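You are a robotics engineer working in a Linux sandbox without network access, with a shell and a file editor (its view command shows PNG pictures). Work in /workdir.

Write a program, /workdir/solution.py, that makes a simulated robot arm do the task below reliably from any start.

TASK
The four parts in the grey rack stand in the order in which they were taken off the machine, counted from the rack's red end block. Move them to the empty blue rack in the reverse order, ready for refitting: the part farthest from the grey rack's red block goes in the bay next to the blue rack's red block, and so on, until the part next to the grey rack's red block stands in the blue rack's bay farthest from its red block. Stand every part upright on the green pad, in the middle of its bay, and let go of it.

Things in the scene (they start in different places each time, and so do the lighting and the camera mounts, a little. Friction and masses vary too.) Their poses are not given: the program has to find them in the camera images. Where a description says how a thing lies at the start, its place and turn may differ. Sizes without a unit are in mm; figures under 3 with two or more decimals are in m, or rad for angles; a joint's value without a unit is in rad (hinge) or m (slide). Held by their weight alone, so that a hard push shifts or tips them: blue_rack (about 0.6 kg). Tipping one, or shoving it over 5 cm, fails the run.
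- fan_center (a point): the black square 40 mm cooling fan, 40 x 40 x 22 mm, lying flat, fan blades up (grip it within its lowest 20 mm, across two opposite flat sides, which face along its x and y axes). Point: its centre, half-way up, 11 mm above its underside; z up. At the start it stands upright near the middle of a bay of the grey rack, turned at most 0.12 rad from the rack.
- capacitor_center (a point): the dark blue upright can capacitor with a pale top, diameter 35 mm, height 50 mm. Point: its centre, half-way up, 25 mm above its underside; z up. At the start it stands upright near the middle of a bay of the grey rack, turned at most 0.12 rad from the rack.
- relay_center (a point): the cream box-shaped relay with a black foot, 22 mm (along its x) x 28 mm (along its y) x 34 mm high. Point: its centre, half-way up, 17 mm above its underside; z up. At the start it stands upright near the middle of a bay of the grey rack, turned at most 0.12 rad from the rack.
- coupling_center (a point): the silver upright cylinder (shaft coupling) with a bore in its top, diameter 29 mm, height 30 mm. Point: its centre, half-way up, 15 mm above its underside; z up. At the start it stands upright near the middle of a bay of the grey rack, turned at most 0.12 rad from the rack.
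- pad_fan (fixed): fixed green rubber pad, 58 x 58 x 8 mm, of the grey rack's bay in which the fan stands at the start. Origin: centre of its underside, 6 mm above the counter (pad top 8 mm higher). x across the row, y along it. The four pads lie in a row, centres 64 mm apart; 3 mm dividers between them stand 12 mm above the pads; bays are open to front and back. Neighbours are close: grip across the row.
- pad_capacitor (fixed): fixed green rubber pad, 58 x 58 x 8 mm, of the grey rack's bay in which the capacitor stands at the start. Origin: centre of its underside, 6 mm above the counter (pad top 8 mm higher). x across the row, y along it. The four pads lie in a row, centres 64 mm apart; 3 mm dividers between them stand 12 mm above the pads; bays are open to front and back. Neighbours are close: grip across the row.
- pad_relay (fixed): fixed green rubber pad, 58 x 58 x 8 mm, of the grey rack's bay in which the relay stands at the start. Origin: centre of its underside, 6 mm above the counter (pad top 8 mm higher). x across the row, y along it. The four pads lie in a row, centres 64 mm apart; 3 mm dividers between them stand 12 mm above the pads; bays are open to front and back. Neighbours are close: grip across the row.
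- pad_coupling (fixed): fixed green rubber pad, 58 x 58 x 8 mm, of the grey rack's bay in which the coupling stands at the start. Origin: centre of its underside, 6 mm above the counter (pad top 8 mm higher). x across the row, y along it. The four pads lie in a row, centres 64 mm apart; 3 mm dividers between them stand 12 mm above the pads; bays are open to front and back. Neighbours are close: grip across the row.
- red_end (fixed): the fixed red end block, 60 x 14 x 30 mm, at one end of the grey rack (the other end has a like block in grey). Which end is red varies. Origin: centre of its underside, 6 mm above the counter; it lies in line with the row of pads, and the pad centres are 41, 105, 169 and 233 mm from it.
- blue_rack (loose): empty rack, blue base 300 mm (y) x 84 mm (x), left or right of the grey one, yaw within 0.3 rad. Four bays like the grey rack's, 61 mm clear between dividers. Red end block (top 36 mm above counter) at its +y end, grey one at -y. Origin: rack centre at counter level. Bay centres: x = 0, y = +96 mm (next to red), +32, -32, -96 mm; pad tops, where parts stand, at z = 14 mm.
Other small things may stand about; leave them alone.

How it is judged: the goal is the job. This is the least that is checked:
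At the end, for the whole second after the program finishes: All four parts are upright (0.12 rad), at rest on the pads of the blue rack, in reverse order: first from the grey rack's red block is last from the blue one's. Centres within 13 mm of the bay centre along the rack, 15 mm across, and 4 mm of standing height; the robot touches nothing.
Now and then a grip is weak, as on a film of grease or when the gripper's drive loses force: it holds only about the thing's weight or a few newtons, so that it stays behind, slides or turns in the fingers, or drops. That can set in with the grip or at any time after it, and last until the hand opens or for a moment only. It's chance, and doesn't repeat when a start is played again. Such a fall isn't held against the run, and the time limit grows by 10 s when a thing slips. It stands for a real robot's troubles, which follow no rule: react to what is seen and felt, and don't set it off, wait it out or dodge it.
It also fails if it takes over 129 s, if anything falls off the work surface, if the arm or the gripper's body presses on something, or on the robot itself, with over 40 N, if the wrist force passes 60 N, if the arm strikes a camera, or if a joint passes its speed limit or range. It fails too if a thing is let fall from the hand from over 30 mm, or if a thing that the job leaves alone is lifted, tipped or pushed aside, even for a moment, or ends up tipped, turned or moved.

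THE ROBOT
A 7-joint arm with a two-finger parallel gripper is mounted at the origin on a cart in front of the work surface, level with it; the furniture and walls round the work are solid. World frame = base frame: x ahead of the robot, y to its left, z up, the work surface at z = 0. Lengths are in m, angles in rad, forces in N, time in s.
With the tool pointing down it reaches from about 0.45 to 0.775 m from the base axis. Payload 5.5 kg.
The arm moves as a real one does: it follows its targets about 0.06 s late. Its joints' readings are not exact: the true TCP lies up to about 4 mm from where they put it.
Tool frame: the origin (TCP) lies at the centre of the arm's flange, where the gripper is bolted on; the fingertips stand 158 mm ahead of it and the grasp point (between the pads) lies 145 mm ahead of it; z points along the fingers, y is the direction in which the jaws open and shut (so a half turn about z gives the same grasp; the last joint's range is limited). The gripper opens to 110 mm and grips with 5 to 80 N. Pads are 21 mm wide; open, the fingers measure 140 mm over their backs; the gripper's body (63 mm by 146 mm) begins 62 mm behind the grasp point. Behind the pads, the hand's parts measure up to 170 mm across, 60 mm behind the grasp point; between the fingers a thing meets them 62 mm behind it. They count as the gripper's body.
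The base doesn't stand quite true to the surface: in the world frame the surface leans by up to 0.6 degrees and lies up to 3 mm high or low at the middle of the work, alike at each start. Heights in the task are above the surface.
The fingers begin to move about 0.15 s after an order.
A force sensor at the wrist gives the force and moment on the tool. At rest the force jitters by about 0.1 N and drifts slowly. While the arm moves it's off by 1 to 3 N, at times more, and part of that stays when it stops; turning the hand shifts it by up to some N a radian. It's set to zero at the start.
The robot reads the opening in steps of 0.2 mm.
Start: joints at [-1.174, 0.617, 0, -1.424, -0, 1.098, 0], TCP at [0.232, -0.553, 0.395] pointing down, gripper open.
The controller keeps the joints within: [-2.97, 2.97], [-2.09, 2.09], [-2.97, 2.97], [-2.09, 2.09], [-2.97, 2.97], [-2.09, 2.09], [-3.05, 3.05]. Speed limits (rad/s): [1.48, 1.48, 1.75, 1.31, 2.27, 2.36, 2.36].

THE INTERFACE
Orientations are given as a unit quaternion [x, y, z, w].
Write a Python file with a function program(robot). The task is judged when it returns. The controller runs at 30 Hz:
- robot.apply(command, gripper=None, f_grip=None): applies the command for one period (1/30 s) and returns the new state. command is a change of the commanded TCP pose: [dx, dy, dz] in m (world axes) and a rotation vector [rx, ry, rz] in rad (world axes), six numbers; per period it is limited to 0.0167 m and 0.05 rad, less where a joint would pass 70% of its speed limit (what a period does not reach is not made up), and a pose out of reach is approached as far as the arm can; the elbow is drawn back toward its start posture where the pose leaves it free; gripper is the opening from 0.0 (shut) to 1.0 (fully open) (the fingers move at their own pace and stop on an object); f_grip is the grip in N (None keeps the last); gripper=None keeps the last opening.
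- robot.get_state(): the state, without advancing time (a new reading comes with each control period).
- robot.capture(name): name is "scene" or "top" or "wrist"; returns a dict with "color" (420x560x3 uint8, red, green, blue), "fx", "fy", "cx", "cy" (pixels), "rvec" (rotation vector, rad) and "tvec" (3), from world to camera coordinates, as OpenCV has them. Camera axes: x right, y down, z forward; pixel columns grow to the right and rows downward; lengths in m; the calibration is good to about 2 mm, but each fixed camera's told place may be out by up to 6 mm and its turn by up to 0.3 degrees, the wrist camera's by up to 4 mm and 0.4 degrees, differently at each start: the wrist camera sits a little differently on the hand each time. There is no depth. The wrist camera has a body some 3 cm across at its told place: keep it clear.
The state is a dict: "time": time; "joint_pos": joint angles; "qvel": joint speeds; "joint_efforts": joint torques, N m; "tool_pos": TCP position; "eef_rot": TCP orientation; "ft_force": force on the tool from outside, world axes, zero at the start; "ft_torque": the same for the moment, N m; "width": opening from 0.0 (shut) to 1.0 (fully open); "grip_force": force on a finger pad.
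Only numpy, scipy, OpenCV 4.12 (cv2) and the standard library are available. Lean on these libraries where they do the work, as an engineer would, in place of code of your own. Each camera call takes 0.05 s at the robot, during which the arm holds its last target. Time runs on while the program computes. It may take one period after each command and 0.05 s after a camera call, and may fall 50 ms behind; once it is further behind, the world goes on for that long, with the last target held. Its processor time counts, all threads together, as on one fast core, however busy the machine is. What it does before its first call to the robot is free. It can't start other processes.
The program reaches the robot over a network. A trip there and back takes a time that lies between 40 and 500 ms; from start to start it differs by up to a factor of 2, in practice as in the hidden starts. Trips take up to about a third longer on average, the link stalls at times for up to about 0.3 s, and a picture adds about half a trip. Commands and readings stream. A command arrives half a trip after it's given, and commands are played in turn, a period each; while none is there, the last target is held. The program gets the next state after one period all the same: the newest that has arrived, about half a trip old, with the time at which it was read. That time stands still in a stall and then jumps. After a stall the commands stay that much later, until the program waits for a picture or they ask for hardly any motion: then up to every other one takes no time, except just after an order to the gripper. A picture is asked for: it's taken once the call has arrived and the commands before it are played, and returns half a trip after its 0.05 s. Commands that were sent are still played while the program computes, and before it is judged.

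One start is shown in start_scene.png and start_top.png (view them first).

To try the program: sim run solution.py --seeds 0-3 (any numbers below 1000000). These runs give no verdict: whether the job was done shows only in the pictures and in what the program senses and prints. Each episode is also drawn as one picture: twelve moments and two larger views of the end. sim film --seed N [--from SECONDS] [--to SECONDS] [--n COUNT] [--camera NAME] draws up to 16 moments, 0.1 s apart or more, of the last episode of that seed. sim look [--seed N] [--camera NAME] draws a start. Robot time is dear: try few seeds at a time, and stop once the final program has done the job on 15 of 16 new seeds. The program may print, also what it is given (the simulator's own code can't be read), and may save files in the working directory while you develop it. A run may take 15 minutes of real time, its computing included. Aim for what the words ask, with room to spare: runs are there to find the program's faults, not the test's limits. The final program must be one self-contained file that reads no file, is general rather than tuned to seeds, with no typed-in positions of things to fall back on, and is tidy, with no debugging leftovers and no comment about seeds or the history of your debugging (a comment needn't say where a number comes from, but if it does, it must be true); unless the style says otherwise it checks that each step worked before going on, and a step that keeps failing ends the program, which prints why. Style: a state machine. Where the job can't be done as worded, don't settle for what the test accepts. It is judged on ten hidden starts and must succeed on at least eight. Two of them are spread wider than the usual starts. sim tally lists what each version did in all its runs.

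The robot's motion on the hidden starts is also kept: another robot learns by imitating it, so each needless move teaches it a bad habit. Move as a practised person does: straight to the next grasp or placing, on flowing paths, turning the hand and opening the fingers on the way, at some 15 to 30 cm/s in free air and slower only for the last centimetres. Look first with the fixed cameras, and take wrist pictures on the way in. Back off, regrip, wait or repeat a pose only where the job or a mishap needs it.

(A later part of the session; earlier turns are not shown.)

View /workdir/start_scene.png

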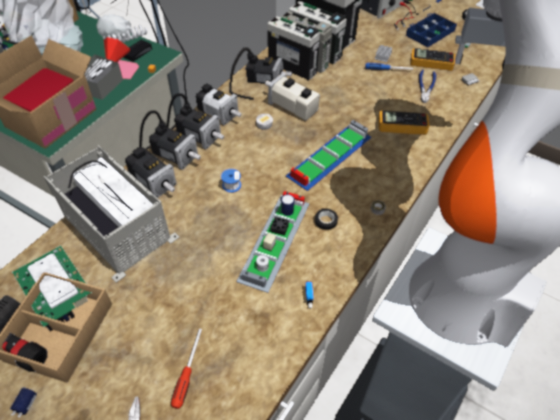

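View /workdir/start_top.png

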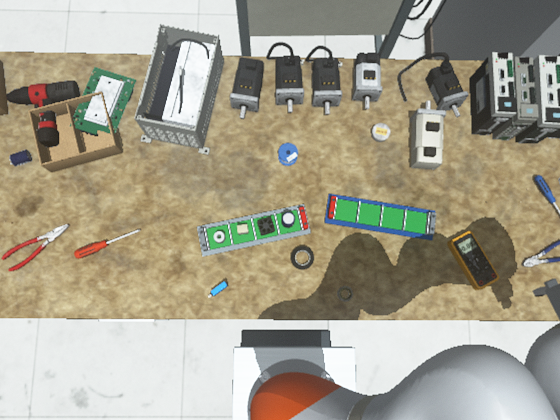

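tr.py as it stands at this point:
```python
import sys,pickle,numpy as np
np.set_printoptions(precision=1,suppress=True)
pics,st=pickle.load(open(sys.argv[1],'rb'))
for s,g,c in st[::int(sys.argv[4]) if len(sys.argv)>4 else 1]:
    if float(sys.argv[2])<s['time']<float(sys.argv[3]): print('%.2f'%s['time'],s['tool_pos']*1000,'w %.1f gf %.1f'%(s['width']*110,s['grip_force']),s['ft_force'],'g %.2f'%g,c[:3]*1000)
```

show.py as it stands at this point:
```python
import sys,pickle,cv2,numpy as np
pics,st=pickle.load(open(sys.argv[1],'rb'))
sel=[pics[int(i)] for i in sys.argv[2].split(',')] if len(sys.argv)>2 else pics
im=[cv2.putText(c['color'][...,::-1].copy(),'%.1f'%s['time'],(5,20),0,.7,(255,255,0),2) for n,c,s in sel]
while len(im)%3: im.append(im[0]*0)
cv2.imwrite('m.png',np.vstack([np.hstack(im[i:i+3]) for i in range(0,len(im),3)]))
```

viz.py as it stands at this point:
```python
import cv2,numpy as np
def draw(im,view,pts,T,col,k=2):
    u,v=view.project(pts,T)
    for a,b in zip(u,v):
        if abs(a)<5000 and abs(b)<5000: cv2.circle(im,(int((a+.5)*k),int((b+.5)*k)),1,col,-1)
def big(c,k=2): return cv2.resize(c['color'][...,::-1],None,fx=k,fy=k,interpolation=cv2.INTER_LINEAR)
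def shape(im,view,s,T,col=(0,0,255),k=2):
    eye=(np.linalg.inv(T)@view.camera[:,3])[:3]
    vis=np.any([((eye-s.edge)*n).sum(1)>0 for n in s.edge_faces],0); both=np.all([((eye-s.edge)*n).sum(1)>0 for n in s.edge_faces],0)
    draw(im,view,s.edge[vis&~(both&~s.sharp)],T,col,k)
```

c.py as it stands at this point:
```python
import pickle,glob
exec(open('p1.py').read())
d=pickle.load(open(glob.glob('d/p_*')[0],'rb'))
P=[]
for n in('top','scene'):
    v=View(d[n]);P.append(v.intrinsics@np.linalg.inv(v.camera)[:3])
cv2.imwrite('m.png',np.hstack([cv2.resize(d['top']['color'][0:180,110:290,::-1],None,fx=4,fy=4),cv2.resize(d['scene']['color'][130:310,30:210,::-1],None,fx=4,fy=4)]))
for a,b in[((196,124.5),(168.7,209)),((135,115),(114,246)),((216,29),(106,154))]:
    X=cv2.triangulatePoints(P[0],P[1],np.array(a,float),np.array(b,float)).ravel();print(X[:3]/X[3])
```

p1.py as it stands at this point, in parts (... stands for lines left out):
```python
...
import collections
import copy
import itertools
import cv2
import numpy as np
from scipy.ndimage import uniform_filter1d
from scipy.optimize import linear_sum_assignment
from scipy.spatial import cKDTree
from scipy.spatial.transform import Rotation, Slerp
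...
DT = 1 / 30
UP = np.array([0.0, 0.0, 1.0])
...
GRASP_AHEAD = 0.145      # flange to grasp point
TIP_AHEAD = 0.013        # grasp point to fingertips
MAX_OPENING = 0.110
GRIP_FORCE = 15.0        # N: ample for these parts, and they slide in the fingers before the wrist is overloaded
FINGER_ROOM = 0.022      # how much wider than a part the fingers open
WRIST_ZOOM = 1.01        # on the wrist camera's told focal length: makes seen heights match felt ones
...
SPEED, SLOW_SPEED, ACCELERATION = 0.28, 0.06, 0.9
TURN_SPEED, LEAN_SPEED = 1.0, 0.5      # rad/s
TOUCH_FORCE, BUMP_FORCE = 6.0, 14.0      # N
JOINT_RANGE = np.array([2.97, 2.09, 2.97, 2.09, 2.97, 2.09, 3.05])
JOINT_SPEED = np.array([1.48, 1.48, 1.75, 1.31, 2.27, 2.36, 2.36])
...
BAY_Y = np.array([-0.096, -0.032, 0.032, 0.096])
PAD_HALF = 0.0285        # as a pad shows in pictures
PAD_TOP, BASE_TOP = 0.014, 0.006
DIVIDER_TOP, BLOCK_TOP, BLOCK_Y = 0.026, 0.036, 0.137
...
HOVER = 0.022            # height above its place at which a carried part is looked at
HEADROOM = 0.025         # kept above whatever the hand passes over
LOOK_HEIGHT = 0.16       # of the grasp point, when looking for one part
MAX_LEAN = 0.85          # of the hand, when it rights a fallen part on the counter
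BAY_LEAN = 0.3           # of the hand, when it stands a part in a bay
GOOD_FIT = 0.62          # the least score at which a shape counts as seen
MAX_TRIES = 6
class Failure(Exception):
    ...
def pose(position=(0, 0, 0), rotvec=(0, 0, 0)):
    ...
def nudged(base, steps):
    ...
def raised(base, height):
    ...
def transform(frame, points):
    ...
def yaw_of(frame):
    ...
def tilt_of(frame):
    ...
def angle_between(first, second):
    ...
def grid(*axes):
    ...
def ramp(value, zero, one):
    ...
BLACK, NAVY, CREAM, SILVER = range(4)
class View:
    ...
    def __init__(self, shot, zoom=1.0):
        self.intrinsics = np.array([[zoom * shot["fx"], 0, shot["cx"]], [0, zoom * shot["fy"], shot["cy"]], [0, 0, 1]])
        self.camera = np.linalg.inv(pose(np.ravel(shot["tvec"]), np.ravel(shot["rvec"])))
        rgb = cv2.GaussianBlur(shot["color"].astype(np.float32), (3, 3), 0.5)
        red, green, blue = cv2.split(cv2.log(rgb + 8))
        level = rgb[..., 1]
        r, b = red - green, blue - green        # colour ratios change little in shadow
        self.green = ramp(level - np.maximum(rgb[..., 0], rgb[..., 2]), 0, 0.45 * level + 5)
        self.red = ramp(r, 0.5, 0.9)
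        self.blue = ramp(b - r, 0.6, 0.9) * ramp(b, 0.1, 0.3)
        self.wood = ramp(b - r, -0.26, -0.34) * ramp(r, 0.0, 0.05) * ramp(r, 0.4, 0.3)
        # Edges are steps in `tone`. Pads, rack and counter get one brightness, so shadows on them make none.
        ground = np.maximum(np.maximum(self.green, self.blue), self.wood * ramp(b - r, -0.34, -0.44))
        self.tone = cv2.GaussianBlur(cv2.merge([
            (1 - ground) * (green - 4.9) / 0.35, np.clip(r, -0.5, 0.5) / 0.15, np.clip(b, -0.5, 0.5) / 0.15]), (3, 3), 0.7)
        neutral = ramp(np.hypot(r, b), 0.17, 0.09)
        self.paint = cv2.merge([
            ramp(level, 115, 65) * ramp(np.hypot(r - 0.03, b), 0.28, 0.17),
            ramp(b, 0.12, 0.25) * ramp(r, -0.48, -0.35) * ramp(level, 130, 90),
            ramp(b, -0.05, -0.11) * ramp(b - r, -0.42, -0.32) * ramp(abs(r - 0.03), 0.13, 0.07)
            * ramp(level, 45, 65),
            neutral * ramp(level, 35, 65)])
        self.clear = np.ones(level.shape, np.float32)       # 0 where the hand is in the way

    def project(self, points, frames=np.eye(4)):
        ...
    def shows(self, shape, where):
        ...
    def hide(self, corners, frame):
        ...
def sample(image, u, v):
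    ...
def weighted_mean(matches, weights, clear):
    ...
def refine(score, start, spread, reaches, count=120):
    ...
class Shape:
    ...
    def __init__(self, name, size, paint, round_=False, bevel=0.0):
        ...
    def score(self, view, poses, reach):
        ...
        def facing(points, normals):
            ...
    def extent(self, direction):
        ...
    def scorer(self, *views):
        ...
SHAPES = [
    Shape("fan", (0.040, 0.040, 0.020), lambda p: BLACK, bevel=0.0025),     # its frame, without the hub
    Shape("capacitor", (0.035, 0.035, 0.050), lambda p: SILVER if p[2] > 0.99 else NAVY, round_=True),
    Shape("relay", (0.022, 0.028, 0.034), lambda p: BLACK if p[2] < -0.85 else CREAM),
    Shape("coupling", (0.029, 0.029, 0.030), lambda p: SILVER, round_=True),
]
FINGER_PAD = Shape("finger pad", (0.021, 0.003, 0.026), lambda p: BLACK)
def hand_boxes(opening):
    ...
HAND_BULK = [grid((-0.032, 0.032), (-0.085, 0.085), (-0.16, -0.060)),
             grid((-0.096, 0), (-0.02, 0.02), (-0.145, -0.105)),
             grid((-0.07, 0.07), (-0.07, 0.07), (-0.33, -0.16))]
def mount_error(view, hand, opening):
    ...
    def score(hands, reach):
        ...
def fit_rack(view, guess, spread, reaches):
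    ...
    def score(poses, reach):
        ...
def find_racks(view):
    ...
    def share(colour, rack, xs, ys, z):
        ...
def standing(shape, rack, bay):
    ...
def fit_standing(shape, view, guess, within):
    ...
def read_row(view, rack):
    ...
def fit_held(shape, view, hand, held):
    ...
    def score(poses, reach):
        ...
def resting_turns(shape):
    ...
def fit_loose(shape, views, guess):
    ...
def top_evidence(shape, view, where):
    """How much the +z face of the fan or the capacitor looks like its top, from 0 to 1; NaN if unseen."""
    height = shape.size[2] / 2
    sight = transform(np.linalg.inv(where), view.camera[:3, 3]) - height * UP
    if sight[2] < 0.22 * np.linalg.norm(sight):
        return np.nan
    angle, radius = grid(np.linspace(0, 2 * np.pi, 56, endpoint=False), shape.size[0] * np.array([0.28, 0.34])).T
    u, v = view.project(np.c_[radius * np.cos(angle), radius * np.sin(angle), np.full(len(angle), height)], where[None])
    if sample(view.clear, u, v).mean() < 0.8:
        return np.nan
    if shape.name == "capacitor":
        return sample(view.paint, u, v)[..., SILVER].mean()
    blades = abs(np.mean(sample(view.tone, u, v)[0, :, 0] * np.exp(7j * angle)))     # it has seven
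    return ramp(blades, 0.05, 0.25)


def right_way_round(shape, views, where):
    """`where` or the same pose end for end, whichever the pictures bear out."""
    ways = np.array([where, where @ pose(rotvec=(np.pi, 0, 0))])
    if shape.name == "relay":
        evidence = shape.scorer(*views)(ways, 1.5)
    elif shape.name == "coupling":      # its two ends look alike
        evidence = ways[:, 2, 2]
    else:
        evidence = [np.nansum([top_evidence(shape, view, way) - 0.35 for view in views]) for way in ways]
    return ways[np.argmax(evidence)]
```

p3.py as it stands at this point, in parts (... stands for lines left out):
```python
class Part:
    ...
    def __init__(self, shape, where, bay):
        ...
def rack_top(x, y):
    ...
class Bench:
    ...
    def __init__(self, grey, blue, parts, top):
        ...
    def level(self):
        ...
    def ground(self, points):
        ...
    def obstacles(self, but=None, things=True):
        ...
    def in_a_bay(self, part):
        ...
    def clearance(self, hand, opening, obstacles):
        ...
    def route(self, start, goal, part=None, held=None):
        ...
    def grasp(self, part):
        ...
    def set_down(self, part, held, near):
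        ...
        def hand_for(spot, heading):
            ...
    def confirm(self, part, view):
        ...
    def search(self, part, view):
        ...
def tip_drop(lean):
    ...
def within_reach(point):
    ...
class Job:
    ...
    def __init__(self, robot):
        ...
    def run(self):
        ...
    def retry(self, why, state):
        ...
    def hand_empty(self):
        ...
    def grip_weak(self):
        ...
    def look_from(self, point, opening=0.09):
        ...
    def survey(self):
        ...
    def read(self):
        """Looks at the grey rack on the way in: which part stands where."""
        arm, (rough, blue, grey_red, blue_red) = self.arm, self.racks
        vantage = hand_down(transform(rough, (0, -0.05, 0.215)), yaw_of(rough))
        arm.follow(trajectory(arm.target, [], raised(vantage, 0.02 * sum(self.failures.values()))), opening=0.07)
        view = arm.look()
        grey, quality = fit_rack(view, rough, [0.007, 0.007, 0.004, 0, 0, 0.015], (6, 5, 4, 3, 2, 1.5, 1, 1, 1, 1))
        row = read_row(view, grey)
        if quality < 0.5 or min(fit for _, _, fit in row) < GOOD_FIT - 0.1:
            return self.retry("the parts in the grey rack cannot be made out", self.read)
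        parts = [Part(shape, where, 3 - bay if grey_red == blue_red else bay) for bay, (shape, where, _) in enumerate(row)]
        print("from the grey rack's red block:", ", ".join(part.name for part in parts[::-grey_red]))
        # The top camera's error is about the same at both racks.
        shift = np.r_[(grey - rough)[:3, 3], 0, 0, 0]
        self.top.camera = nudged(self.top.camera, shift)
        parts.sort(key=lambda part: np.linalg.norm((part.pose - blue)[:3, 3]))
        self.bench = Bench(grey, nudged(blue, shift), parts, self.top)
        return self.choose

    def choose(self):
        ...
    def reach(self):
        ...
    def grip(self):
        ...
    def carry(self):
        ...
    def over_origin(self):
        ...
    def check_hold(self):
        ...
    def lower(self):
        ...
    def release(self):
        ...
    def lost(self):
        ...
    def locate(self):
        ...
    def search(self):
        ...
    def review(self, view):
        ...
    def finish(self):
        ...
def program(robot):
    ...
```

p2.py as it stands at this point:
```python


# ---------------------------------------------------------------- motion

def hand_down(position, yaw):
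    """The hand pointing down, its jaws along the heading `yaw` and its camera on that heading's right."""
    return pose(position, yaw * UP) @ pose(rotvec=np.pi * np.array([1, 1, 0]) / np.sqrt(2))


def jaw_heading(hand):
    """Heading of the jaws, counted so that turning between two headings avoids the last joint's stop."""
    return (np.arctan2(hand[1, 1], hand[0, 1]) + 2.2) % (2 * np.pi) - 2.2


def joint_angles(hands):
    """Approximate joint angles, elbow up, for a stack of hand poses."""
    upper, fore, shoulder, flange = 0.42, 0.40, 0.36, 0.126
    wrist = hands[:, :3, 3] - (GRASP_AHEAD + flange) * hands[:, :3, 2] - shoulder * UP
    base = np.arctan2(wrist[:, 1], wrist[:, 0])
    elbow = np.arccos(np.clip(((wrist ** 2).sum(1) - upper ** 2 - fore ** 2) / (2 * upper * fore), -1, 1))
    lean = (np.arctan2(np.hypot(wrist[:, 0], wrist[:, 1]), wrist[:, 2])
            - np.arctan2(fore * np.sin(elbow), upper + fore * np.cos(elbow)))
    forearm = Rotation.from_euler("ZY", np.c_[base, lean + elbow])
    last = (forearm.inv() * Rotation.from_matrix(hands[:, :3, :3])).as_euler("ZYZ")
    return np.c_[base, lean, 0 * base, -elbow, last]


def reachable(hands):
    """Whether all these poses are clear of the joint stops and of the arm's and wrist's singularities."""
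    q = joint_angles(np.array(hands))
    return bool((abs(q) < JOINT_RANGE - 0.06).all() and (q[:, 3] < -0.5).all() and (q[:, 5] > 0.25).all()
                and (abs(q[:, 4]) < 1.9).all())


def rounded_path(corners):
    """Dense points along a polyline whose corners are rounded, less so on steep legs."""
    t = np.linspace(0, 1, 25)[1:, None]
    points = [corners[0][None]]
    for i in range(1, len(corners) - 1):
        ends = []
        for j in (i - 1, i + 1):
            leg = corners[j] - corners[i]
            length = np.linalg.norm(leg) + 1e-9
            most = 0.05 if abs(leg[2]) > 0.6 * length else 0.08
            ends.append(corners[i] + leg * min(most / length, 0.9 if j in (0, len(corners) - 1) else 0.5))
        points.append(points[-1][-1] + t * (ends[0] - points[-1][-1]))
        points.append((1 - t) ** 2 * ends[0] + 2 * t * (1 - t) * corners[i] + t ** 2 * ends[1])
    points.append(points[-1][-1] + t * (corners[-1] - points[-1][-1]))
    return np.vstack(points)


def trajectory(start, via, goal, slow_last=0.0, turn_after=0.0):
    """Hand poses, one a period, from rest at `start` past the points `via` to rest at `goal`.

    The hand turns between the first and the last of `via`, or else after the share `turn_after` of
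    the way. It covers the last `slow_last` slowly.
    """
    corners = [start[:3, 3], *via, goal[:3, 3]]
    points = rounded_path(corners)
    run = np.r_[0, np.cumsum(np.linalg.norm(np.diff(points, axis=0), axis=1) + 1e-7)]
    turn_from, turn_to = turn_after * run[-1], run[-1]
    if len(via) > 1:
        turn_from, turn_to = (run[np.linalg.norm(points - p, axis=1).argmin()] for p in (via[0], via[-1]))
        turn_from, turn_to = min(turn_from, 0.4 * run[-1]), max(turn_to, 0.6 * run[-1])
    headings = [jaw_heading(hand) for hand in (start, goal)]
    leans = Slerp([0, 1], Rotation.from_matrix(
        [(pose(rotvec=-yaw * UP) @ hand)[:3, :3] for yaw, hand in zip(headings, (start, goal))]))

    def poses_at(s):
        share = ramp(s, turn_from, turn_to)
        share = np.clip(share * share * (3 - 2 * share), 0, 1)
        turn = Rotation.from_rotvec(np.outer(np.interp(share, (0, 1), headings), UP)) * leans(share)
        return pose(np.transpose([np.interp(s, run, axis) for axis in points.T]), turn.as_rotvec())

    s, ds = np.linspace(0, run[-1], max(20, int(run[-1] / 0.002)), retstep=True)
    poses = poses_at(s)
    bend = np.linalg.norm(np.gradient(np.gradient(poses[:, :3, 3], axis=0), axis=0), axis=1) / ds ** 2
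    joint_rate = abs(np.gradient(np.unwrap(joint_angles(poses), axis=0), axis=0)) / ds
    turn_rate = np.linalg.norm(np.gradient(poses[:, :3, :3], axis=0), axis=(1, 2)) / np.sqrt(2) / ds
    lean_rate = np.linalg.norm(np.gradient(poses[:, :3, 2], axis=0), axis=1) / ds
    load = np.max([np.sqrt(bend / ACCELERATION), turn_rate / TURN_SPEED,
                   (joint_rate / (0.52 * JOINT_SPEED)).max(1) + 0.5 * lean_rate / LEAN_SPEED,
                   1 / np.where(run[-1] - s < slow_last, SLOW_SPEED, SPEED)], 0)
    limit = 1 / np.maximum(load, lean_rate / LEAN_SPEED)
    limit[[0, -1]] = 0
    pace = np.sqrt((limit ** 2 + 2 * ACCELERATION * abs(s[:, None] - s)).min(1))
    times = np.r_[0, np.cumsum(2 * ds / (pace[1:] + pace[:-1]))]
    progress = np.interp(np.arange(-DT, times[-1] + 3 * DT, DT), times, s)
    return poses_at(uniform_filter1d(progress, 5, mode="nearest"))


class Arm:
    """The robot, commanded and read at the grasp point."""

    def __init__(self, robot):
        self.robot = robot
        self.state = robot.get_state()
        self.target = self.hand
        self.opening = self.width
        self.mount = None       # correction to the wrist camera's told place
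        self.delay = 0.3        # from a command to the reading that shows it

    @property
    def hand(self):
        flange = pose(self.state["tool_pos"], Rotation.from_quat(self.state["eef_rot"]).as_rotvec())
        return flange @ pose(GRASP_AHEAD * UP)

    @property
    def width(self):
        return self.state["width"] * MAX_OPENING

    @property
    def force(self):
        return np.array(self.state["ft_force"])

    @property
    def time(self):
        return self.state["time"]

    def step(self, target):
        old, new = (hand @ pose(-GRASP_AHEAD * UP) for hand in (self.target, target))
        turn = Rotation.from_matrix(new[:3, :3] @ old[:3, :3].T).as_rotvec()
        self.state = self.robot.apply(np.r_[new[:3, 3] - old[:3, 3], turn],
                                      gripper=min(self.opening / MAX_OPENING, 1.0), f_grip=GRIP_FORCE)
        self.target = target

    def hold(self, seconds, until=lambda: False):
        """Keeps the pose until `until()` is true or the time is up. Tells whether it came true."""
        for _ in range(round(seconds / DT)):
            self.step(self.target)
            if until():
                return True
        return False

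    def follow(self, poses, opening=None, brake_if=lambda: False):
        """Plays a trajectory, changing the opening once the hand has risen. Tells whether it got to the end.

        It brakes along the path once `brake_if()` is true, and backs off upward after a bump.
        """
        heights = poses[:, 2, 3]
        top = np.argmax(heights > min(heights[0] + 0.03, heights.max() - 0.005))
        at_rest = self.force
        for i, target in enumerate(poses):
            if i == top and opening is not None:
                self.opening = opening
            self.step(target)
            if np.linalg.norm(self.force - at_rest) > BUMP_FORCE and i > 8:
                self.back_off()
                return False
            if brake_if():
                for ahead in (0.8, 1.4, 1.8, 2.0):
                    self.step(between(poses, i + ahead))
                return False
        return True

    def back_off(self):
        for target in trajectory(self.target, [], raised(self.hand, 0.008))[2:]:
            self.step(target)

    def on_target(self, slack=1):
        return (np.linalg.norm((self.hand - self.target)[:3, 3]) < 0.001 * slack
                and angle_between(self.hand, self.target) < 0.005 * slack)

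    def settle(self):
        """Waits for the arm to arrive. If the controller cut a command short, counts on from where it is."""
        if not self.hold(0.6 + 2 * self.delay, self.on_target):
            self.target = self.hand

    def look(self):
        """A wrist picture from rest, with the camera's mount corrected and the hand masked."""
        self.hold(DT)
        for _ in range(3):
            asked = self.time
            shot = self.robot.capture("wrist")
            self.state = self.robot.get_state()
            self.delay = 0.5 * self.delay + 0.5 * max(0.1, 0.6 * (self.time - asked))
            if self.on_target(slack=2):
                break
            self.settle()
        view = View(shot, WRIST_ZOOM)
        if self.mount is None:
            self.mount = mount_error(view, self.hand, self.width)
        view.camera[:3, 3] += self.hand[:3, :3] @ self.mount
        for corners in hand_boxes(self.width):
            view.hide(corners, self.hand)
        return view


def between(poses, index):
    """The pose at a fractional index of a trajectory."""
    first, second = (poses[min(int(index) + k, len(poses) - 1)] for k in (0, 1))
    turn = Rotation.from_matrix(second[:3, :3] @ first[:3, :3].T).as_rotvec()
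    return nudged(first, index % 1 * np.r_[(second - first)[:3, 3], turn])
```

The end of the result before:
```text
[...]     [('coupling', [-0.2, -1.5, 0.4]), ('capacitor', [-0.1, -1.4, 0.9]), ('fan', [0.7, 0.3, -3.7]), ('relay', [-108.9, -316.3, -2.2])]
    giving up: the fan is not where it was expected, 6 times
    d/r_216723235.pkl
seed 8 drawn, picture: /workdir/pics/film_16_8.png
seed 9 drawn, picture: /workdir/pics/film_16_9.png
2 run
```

```bash
cd /workdir; python3 tr.py d/r_216663295.pkl 16.2 18 | cut -c1-90; python3 show.py d/r_216723235.pkl 6,7,8,9,10,11,14,15,16,17,18,19; sim film --seed 8 --from 16.2 --to 17.3 --n 8 --camera wrist
```

View /workdir/m.png

View /workdir/pics/part_3_8.png

```text
16.22 [542.6 131.3 224.4] w 21.4 gf 15.0 [ 0.3  0.5 -0.4] g 0.00 [ 1.5 -9.2  0. ]
16.26 [544.5 119.7 224.5] w 21.4 gf 15.0 [-0.5  1.7  0.2] g 0.00 [ 1.5 -9.2  0. ]
16.28 [545.7 112.8 224.5] w 21.4 gf 15.0 [-0.6  1.  -1.4] g 0.00 [ 1.5 -9.2  0. ]
16.32 [547.2 103.6 224.4] w 21.4 gf 15.0 [-0.5 -0.6 -1. ] g 0.00 [ 1.5 -9.2  0. ]
16.35 [548.7  94.4 224.4] w 21.4 gf 15.0 [ 1.   0.8 -0.1] g 0.00 [ 1.5 -9.2 -0. ]
16.38 [549.8  87.5 224.4] w 21.4 gf 15.0 [ 1.2  1.1 -0.5] g 0.00 [ 1.5 -9.2  0. ]
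16.42 [551.7  76.  224.4] w 21.4 gf 15.0 [-1.6  1.  -2.1] g 0.00 [ 1.5 -9.2  0. ]
16.45 [553.3  66.8 224.4] w 21.4 gf 15.0 [ 0.1  1.6 -2.1] g 0.00 [ 1.5 -9.2  0. ]
16.48 [554.8  57.6 224.4] w 21.4 gf 15.0 [-1.   3.2 -1.4] g 0.00 [ 1.5 -9.2 -0. ]
16.52 [556.3  48.3 224.4] w 21.4 gf 15.0 [-1.1  0.9 -0.8] g 0.00 [ 1.5 -9.2  0. ]
16.55 [557.9  39.1 224.4] w 21.4 gf 15.0 [-0.7 -0.1 -1.2] g 0.00 [ 1.5 -9.2 -0. ]
16.58 [559.4  29.9 224.4] w 21.4 gf 15.0 [-1.6 -1.3 -0.3] g 0.00 [ 1.5 -9.2  0. ]
16.62 [560.9  20.7 224.4] w 21.4 gf 15.0 [-1.2  1.  -0. ] g 0.00 [ 1.5 -9.2  0. ]
16.65 [562.4  11.5 224.4] w 21.4 gf 15.0 [-0.7  0.7 -2.8] g 0.00 [ 1.5 -9.2 -0. ]
16.68 [564.    2.3 224.4] w 21.4 gf 15.0 [-0.9  0.8  0.2] g 0.00 [ 1.5 -9.2 -0.1]
16.72 [565.5  -6.9 224.4] w 21.4 gf 15.0 [-0.4  1.8 -0.2] g 0.00 [ 1.5 -9.2 -0.3]
16.76 [567.4 -18.4 224.4] w 21.4 gf 15.0 [0.3 1.6 0.7] g 0.31 [ 1.5 -9.2 -0.6]
16.78 [568.6 -25.3 224.4] w 21.4 gf 15.0 [-0.1  1.8  1.9] g 0.31 [ 1.5 -9.  -0.9]
16.82 [570.1 -34.5 224.3] w 21.4 gf 15.0 [-0.1  1.   0.8] g 0.31 [ 1.4 -8.6 -1.2]
16.85 [571.6 -43.7 224.2] w 21.4 gf 15.0 [-0.6  0.9 -0.7] g 0.31 [ 1.3 -7.9 -1.6]
16.88 [573.2 -52.9 223.8] w 21.4 gf 15.0 [ 0.8  2.3 -0.2] g 0.00 [ 1.2 -7.1 -2.1]
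16.92 [574.7 -62.  223.2] w 21.4 gf 15.0 [-0.8  1.2  1.2] g 0.00 [ 1.  -6.  -2.4]
16.95 [576.2 -70.9 222.3] w 21.4 gf 15.0 [0.3 1.4 1.4] g 0.00 [ 0.8 -4.8 -2.8]
16.98 [577.6 -79.3 221. ] w 21.9 gf 0.0 [ 0.5 -0.8  1.4] g 0.00 [ 0.6 -3.7 -3.2]
17.02 [578.8 -87.1 219.2] w 27.1 gf 0.0 [ 0.2 -1.9  2.9] g 0.00 [ 0.4 -2.4 -3.4]
17.05 [580.  -94.  217.2] w 30.6 gf 0.0 [ 0.6 -0.7  2.2] g 0.00 [ 0.2 -1.3 -3.1]
17.07 [580.7 -98.5 215.3] w 32.1 gf 0.0 [ 0.5 -0.8  2.1] g 0.00 [ 0.1 -0.4 -2.6]
17.12 [ 581.7 -104.6  211.8] w 32.6 gf 0.0 [-0.1 -0.4  2. ] g 0.00 [ 0.  -0.1 -1.9]
17.15 [ 582.2 -108.1  208.7] w 26.9 gf 0.0 [ 0.3 -1.2  0.3] g 0.00 [ 0.   0.  -1.2]
17.18 [ 582.5 -109.9  206.2] w 19.7 gf 0.5 [ 0.6 -0.4  1.3] g 0.00 [ 0.   0.  -0.6]
17.22 [ 582.9 -111.6  202.8] w 11.4 gf 33.6 [ 0.2  8.5 67.4] g 0.00 [ 0.   0.  -0.3]
picture: /workdir/pics/part_3_8.png
```

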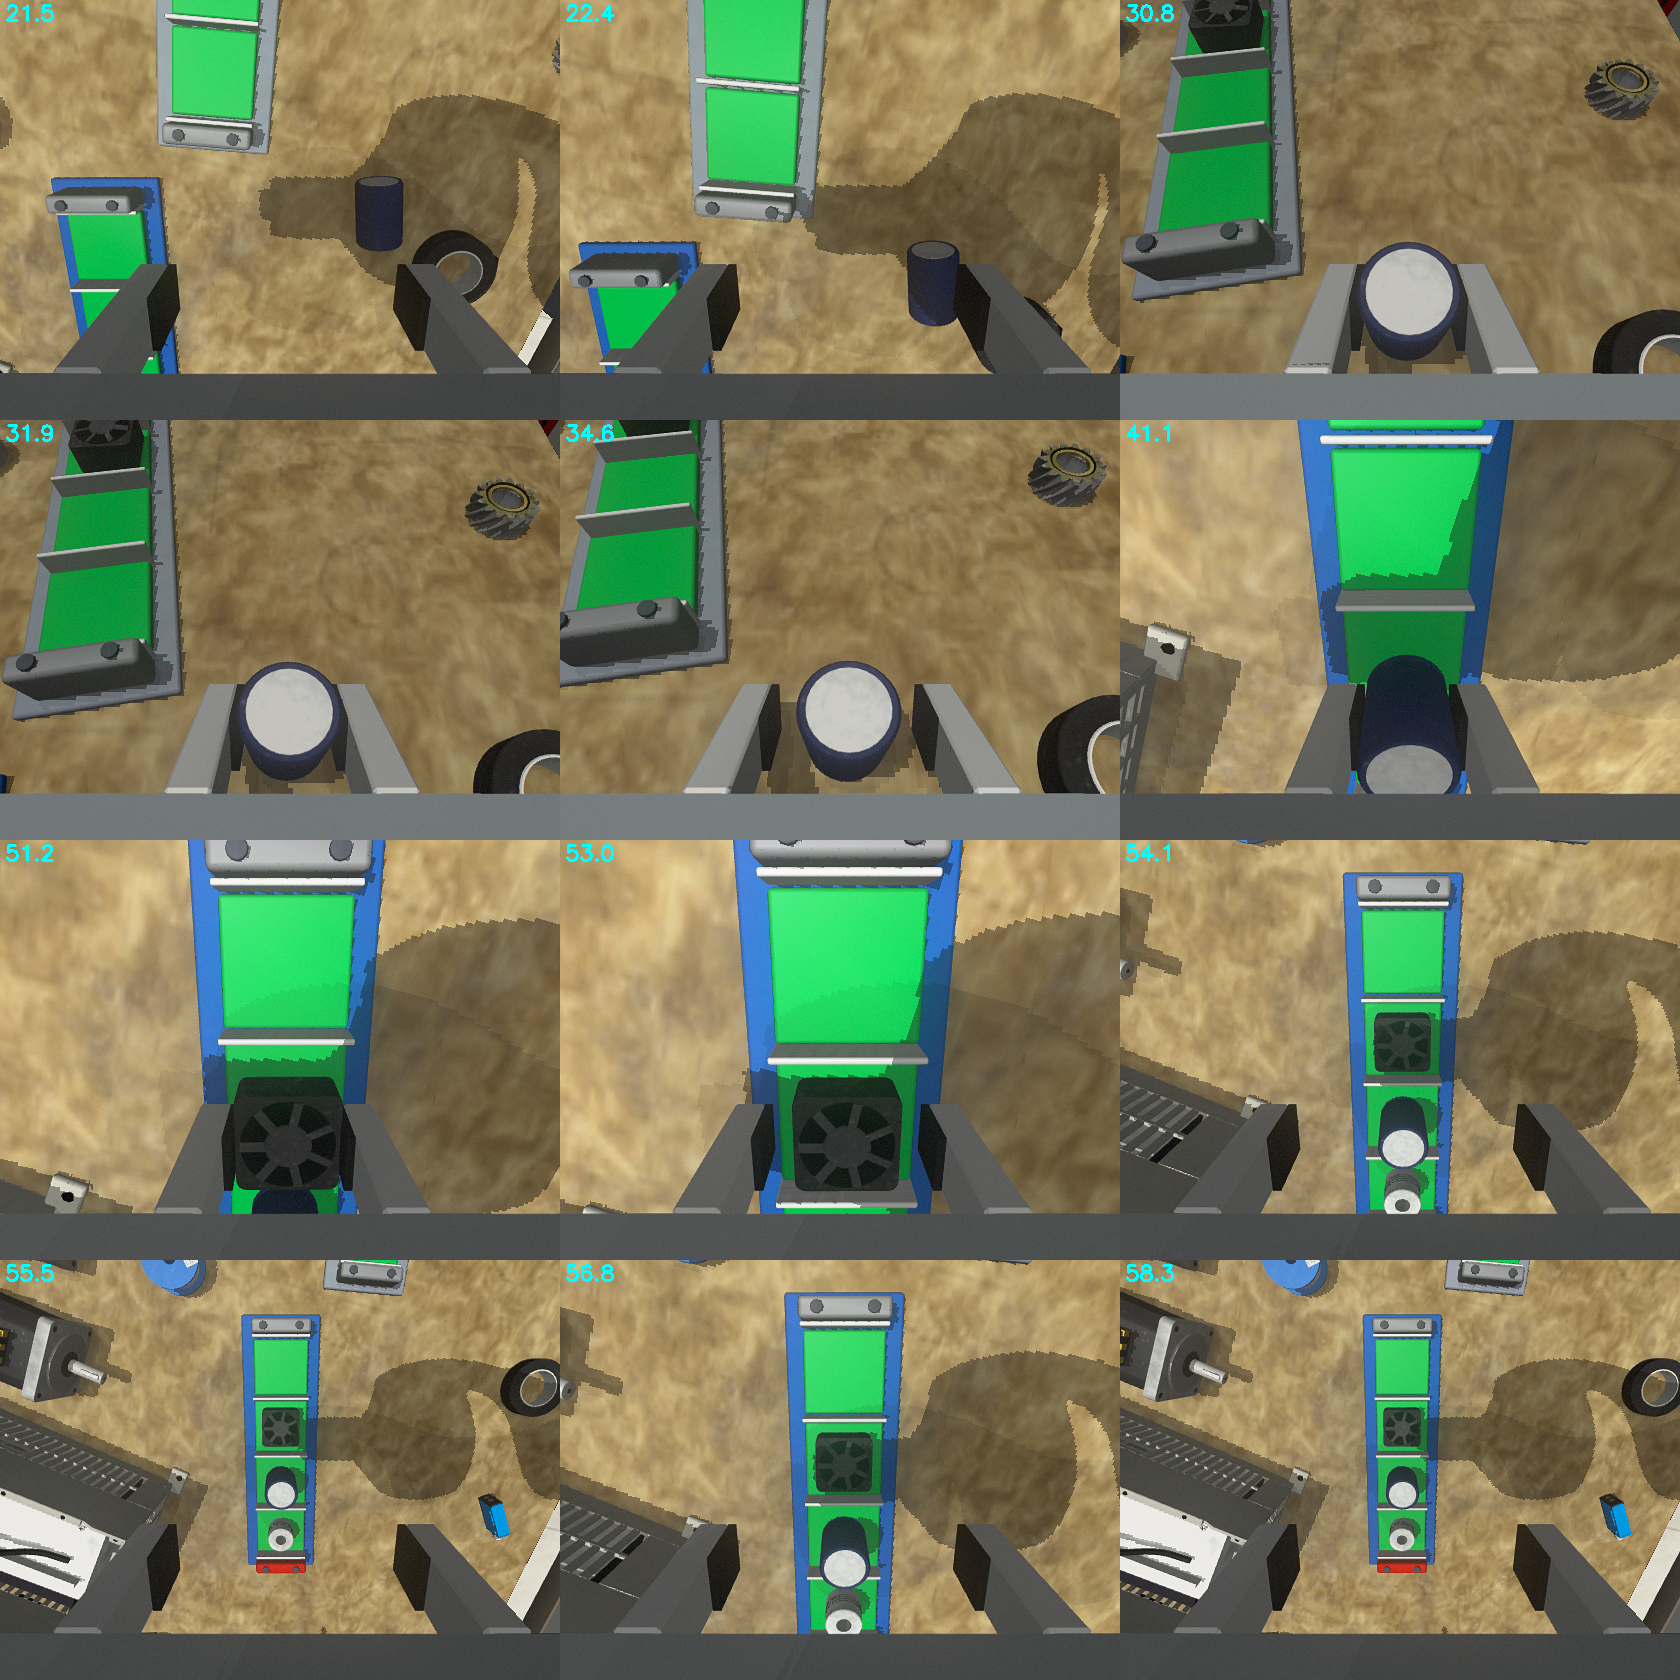

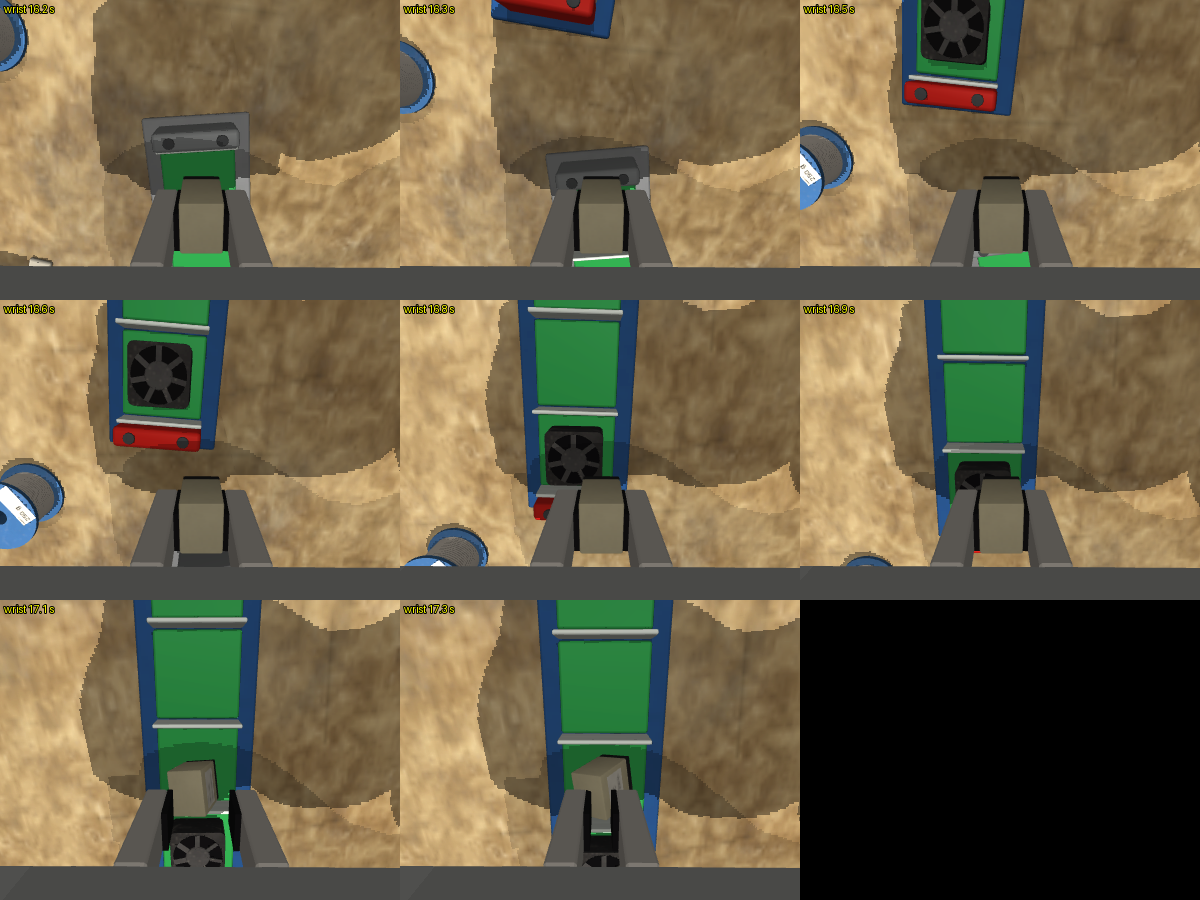

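```bash
cd /workdir; cat > lib.py <<'E'
import pickle,glob,sys,time
exec(open('p1.py').read()+open('p2.py').read()+open('p3.py').read())
import viz
np.set_printoptions(precision=2,suppress=True,linewidth=190)
def hand(s): return pose(s['tool_pos'],Rotation.from_quat(s['eef_rot']).as_rotvec())@pose((0,0,GRASP_AHEAD))
def load(f):
  pics,st=pickle.load(open(f,'rb'))
  top=View(pics[0][1]);G0,B0,gr,br=find_racks(top); V=[]
  for n,c,s in pics[1:]:
    v=View(c,WRIST_ZOOM);H=hand(s);w=s['width']*.11
    if not V: E=mount_error(v,H,w)
    v.camera[:3,3]+=H[:3,:3]@E
    for b in hand_boxes(w): v.hide(b,H)
    v.H,v.w,v.t,v.c=H,w,s['time'],c
    V.append(v)
  G,q=fit_rack(V[0],G0,[.007,.007,.004,0,0,.015],(6,5,4,3,2,1.5,1,1,1,1))
  row=read_row(V[0],G); parts=[Part(s,T,3-i if gr==br else i) for i,(s,T,q) in enumerate(row)]
  sh=np.r_[(G-G0)[:3,3],0,0,0]; top.camera=nudged(top.camera,sh)
  return Bench(G,nudged(B0,sh),parts,top),V,row
def blades(v,T):
    a,r=grid(np.linspace(0,2*np.pi,56,endpoint=False),(.0112,.0136)).T
    u,w=v.project(np.c_[r*np.cos(a),r*np.sin(a),np.full(len(a),.01)],T[None])
    t=sample(v.tone,u,w)[0,:,0]; return abs(np.mean(t*np.exp(7j*a))),t.std()
E
cat > c.py <<'E'
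from lib import *
fan=SHAPES[0]
for f in sorted(glob.glob('old/r_*')+glob.glob('d/r_*')):
    b,V,row=load(f); T=[r[1] for r in row if r[0] is fan][0]
    print(f,[(r[0].name[:3],round(r[2],2)) for r in row],np.array(blades(V[0],T)))
b,V,row=load('d/r_216723235.pkl')
ims=[]
for v in V[14:18]:
    b.blue,q=fit_rack(v,b.blue,[.003,.003,.002,0,0,.006],(8,6,4,3,2,1.5,1,1,1))
    T,q=fit_standing(fan,v,standing(fan,b.blue,1),.0025); print(v.t,q,blades(v,T),T[:3,3]*1000)
    u,w=[int(x[0]) for x in v.project(np.zeros((1,3)),T)]; print(v.c['color'][w,u],v.c['color'][w-8,u-8])
    im=viz.big(v.c,1); ims.append(np.vstack([im[w-70:w+70,u-70:u+70],cv2.cvtColor((v.paint[w-70:w+70,u-70:u+70,0]*255).astype(np.uint8),8),np.clip(128+v.tone[w-70:w+70,u-70:u+70]*30,0,255).astype(np.uint8)]))
cv2.imwrite('m.png',cv2.resize(np.hstack(ims),None,fx=2.5,fy=2.5))
E
python3 c.py
```

View /workdir/m.png

```text
d/r_216663295.pkl [('fan', 0.88), ('rel', 0.9), ('cou', 0.9), ('cap', 0.89)] [0.79 1.24]
d/r_216723235.pkl [('rel', 0.89), ('fan', 0.64), ('cap', 0.76), ('cou', 0.86)] [0.04 0.2 ]
old/r_215604019.pkl [('cap', 0.91), ('fan', 0.87), ('rel', 0.86), ('cou', 0.86)] [0.41 0.87]
old/r_215610842.pkl [('fan', 0.77), ('rel', 0.81), ('cou', 0.86), ('cap', 0.85)] [0.28 0.51]
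old/r_215611605.pkl [('cap', 0.93), ('fan', 0.84), ('cou', 0.92), ('rel', 0.91)] [0.75 1.19]
old/r_216167223.pkl [('cou', 0.93), ('fan', 0.78), ('rel', 0.87), ('cap', 0.62)] [0.13 0.37]
old/r_216167234.pkl [('cou', 0.95), ('cap', 0.91), ('fan', 0.79), ('rel', 0.79)] [0.4  1.09]
old/r_216168564.pkl [('cou', 0.93), ('cap', 0.89), ('fan', 0.84), ('rel', 0.89)] [0.72 1.38]
old/r_216168868.pkl [('cou', 0.93), ('cap', 0.88), ('fan', 0.8), ('rel', 0.91)] [0.8  1.27]
old/r_216331317.pkl [('cap', 0.94), ('rel', 0.87), ('cou', 0.81), ('fan', 0.85)] [0.65 1.05]
52.9667 0.5638782145958924 (np.float64(0.22431224187138998), np.float32(0.54998755)) [577.89 158.03  21.25]
[52 54 51] [24 27 19]
54.15 0.49991978867758247 (np.float64(0.045691949834172386), np.float32(0.16940565)) [578.17 158.03  21.31]
[44 59 50] [51 61 53]
55.4833 0.5883154985451684 (np.float64(0.06023700432184926), np.float32(0.16739254)) [578.5  158.82  20.21]
[82 85 81] [74 83 75]
56.825 0.49858216243131787 (np.float64(0.023323960451466674), np.float32(0.14894624)) [578.08 158.11  21.05]
[51 63 55] [54 64 56]
```

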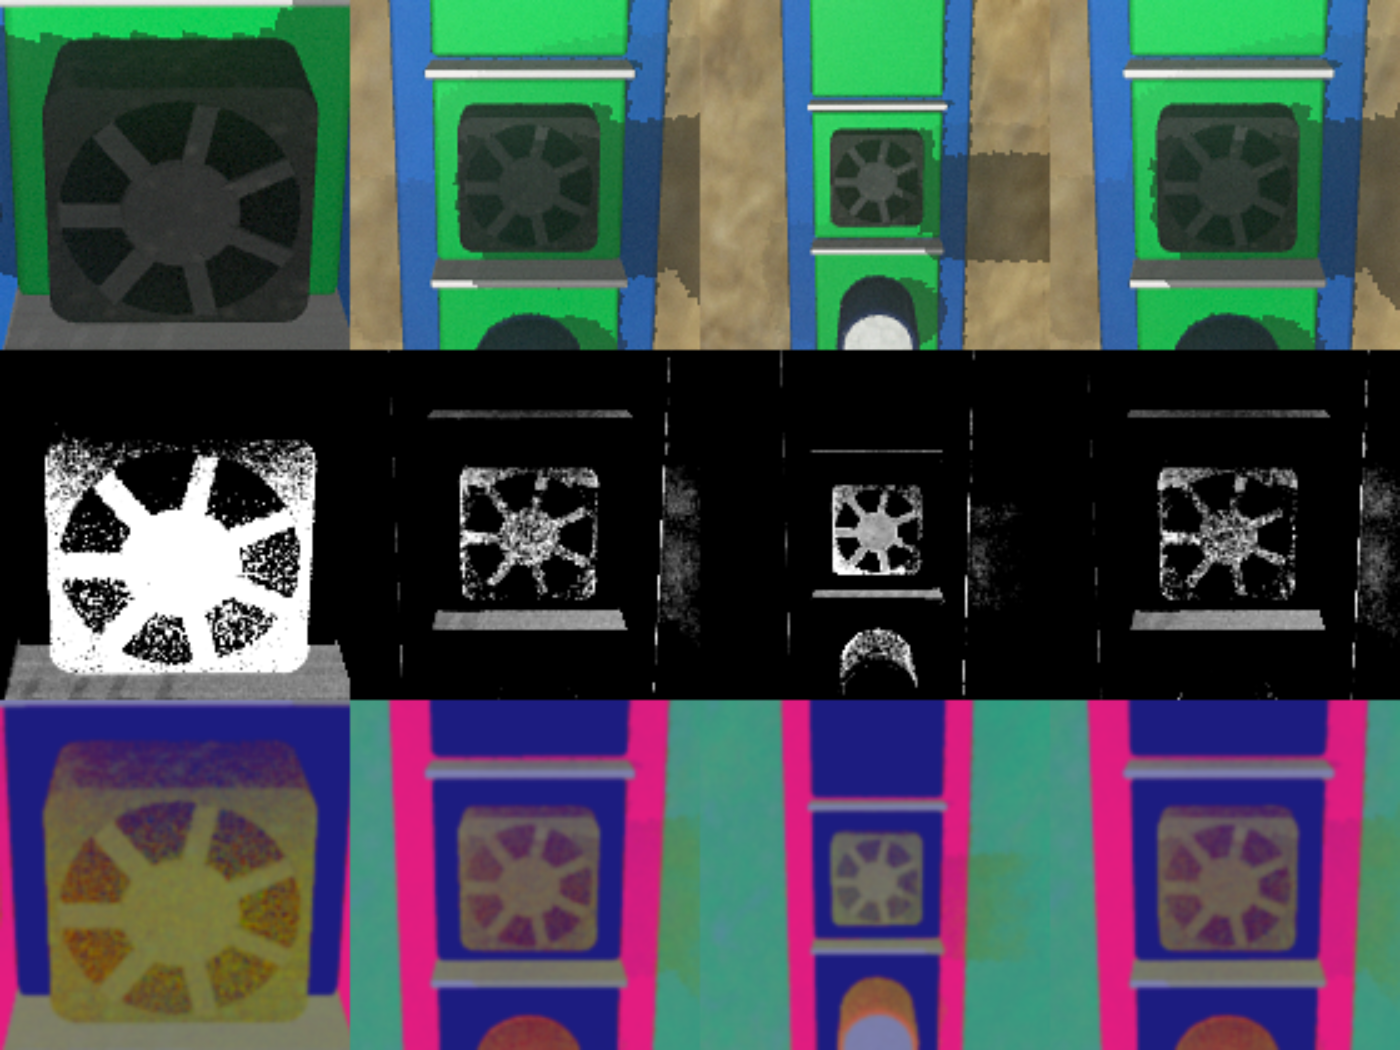

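```bash
cd /workdir; cat > ed.py <<'E'
def sub(s,a,b):
    assert a in s,a
    return s.replace(a,b)
def span(s,a,b,new):
    i=s.index(a); j=s.index(b,i); return s[:i]+new+s[j:]
E
python3 - <<'E'
from ed import *
s=open('p1.py').read()
s=span(s,"        rgb = cv2.Gauss","        self.red =",'''        red, level, blue = cv2.split(cv2.GaussianBlur(shot["color"].astype(np.float32), (3, 3), 0.5))
        self.shade, green = cv2.log(red + 8), cv2.log(level + 8)
        r, b = self.shade - green, cv2.log(blue + 8) - green        # colour ratios change little in shadow
        excess = level - np.maximum(red, blue)
        self.green = ramp(excess, 0, 0.45 * level + 5) * ramp(excess, 12, 22)      # glare tints dark things a little
        spread = np.maximum(np.maximum(red, blue), level) - np.minimum(np.minimum(red, blue), level)
''')
s=span(s,"            ramp(level, 115, 65)","            ramp(b, -0.05",'''            ramp(level, 120, 75) * ramp(spread, 28, 18) * ramp(b - r, 0.45, 0.3),
            ramp(b - r, 0.2, 0.35) * ramp(b, 0.0, 0.1) * ramp(r, -0.55, -0.42) * ramp(level, 130, 90),
''')
s=span(s,"    blades = abs","\n\ndef right_way",'''    ring = sample(view.shade, u, v)[0]
    return ramp(abs(np.mean(ring * np.exp(7j * angle))) / (ring.std() + 0.02), 0.1, 0.35)      # seven blades
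''')
open('p1.py','w').write(s)
s=open('p3.py').read()
s=sub(s,"(0, -0.05, 0.215)","(0, -0.04, 0.22)")
open('p3.py','w').write(s)
s=open('p2.py').read()
s=sub(s,'''                    self.step(between(poses, i + ahead))
''','''                    braking = between(poses, i + ahead)
                    self.step(raised(braking, max(0, heights[i] - braking[2, 3])))
''').replace("It brakes along the path once","It brakes along the path, sinking no further, once").replace(", and backs off upward after a bump.",", and backs off after a bump.")
open('p2.py','w').write(s)
E
cat > c.py <<'E'
from lib import *
fan=SHAPES[0]
for f in sorted(glob.glob('old/r_*')+glob.glob('d/r_*')):
    b,V,row=load(f)
    print(f,[(r[0].name[:3],round(r[2],2)) for r in row],[round(float(top_evidence(r[0],V[0],r[1])),2) for r in row if r[0].name in('fan','capacitor')])
    if len(V)==10:
      b.parts.sort(key=lambda p: np.linalg.norm((p.pose-b.blue)[:3,3])); o=[]
      for p,v in zip(b.parts,V[2::2]):
        b.blue,q=fit_rack(v,b.blue,[.003,.003,.002,0,0,.006],(8,6,4,3,2,1.5,1,1,1))
        T,q=fit_standing(p.shape,v,standing(p.shape,b.blue,p.bay),.0025)
        T2,q2=fit_standing(p.shape,V[-1],T,.0025)
        o.append('%s %.2f ev %.2f last %.2f(%d)'%(p.name[:3],q,top_evidence(p.shape,v,T),q2,V[-1].shows(p.shape,T)))
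      print('    ',' | '.join(o))
b,V,row=load('d/r_216723235.pkl')
for v in V[14:18]:
    b.blue,q=fit_rack(v,b.blue,[.003,.003,.002,0,0,.006],(8,6,4,3,2,1.5,1,1,1))
    T,q=fit_standing(fan,v,standing(fan,b.blue,1),.0025); print(v.t,q,top_evidence(fan,v,T),T[:3,3]*1000)
E
python3 c.py
```

```text
d/r_216663295.pkl [('fan', 0.94), ('rel', 0.9), ('cou', 0.9), ('cap', 0.9)] [1.0, nan]
d/r_216723235.pkl [('rel', 0.89), ('fan', 0.88), ('cap', 0.76), ('cou', 0.86)] [1.0, 1.0]
old/r_215604019.pkl [('cap', 0.91), ('fan', 0.9), ('rel', 0.87), ('cou', 0.86)] [1.0, 1.0]
old/r_215610842.pkl [('fan', 0.93), ('rel', 0.81), ('cou', 0.86), ('cap', 0.86)] [1.0, 1.0]
     cap 0.85 ev 1.00 last 0.89(1) | cou 0.78 ev 0.00 last 0.84(1) | rel 0.83 ev 0.00 last 0.89(1) | fan 0.87 ev 1.00 last 0.91(1)
old/r_215611605.pkl [('cap', 0.93), ('fan', 0.9), ('cou', 0.93), ('rel', 0.92)] [1.0, 1.0]
     cap 0.78 ev 1.00 last 0.94(1) | fan 0.77 ev 1.00 last 0.90(1) | cou 0.86 ev 0.00 last 0.91(1) | rel 0.78 ev 0.00 last 0.91(1)
old/r_216167223.pkl [('cou', 0.93), ('fan', 0.9), ('rel', 0.88), ('cap', 0.69)] [1.0, nan]
     cou 0.79 ev 0.00 last 0.40(0) | fan 0.88 ev 1.00 last 0.76(0) | rel 0.81 ev 0.00 last 0.92(1) | cap 0.82 ev nan last 0.88(1)
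old/r_216167234.pkl [('cou', 0.95), ('cap', 0.91), ('fan', 0.89), ('rel', 0.81)] [1.0, 1.0]
     rel 0.72 ev 0.00 last 0.40(0) | fan 0.90 ev 1.00 last 0.76(0) | cap 0.82 ev nan last 0.98(1) | cou 0.83 ev 0.00 last 0.91(1)
old/r_216168564.pkl [('cou', 0.93), ('cap', 0.89), ('fan', 0.9), ('rel', 0.9)] [1.0, 1.0]
     cou 0.80 ev 0.00 last 0.40(0) | cap 0.81 ev 1.00 last 0.71(0) | fan 0.89 ev 1.00 last 0.94(1) | rel 0.82 ev 0.00 last 0.85(1)
old/r_216168868.pkl [('cou', 0.93), ('cap', 0.89), ('fan', 0.89), ('rel', 0.91)] [1.0, 1.0]
     rel 0.80 ev 0.00 last 0.40(0) | fan 0.89 ev 1.00 last 0.77(0) | cap 0.81 ev 1.00 last 0.98(1) | cou 0.76 ev 0.00 last 0.89(1)
old/r_216331317.pkl [('cap', 0.94), ('rel', 0.86), ('cou', 0.81), ('fan', 0.9)] [1.0, 1.0]
52.9667 0.7846054867640859 1.0 [577.85 158.19  21.58]
54.15 0.8416230437667871 1.0 [578.17 158.22  21.67]
55.4833 0.8621983419533314 1.0 [578.31 158.93  20.21]
56.825 0.8232641273689192 1.0 [578.08 158.35  21.81]
```

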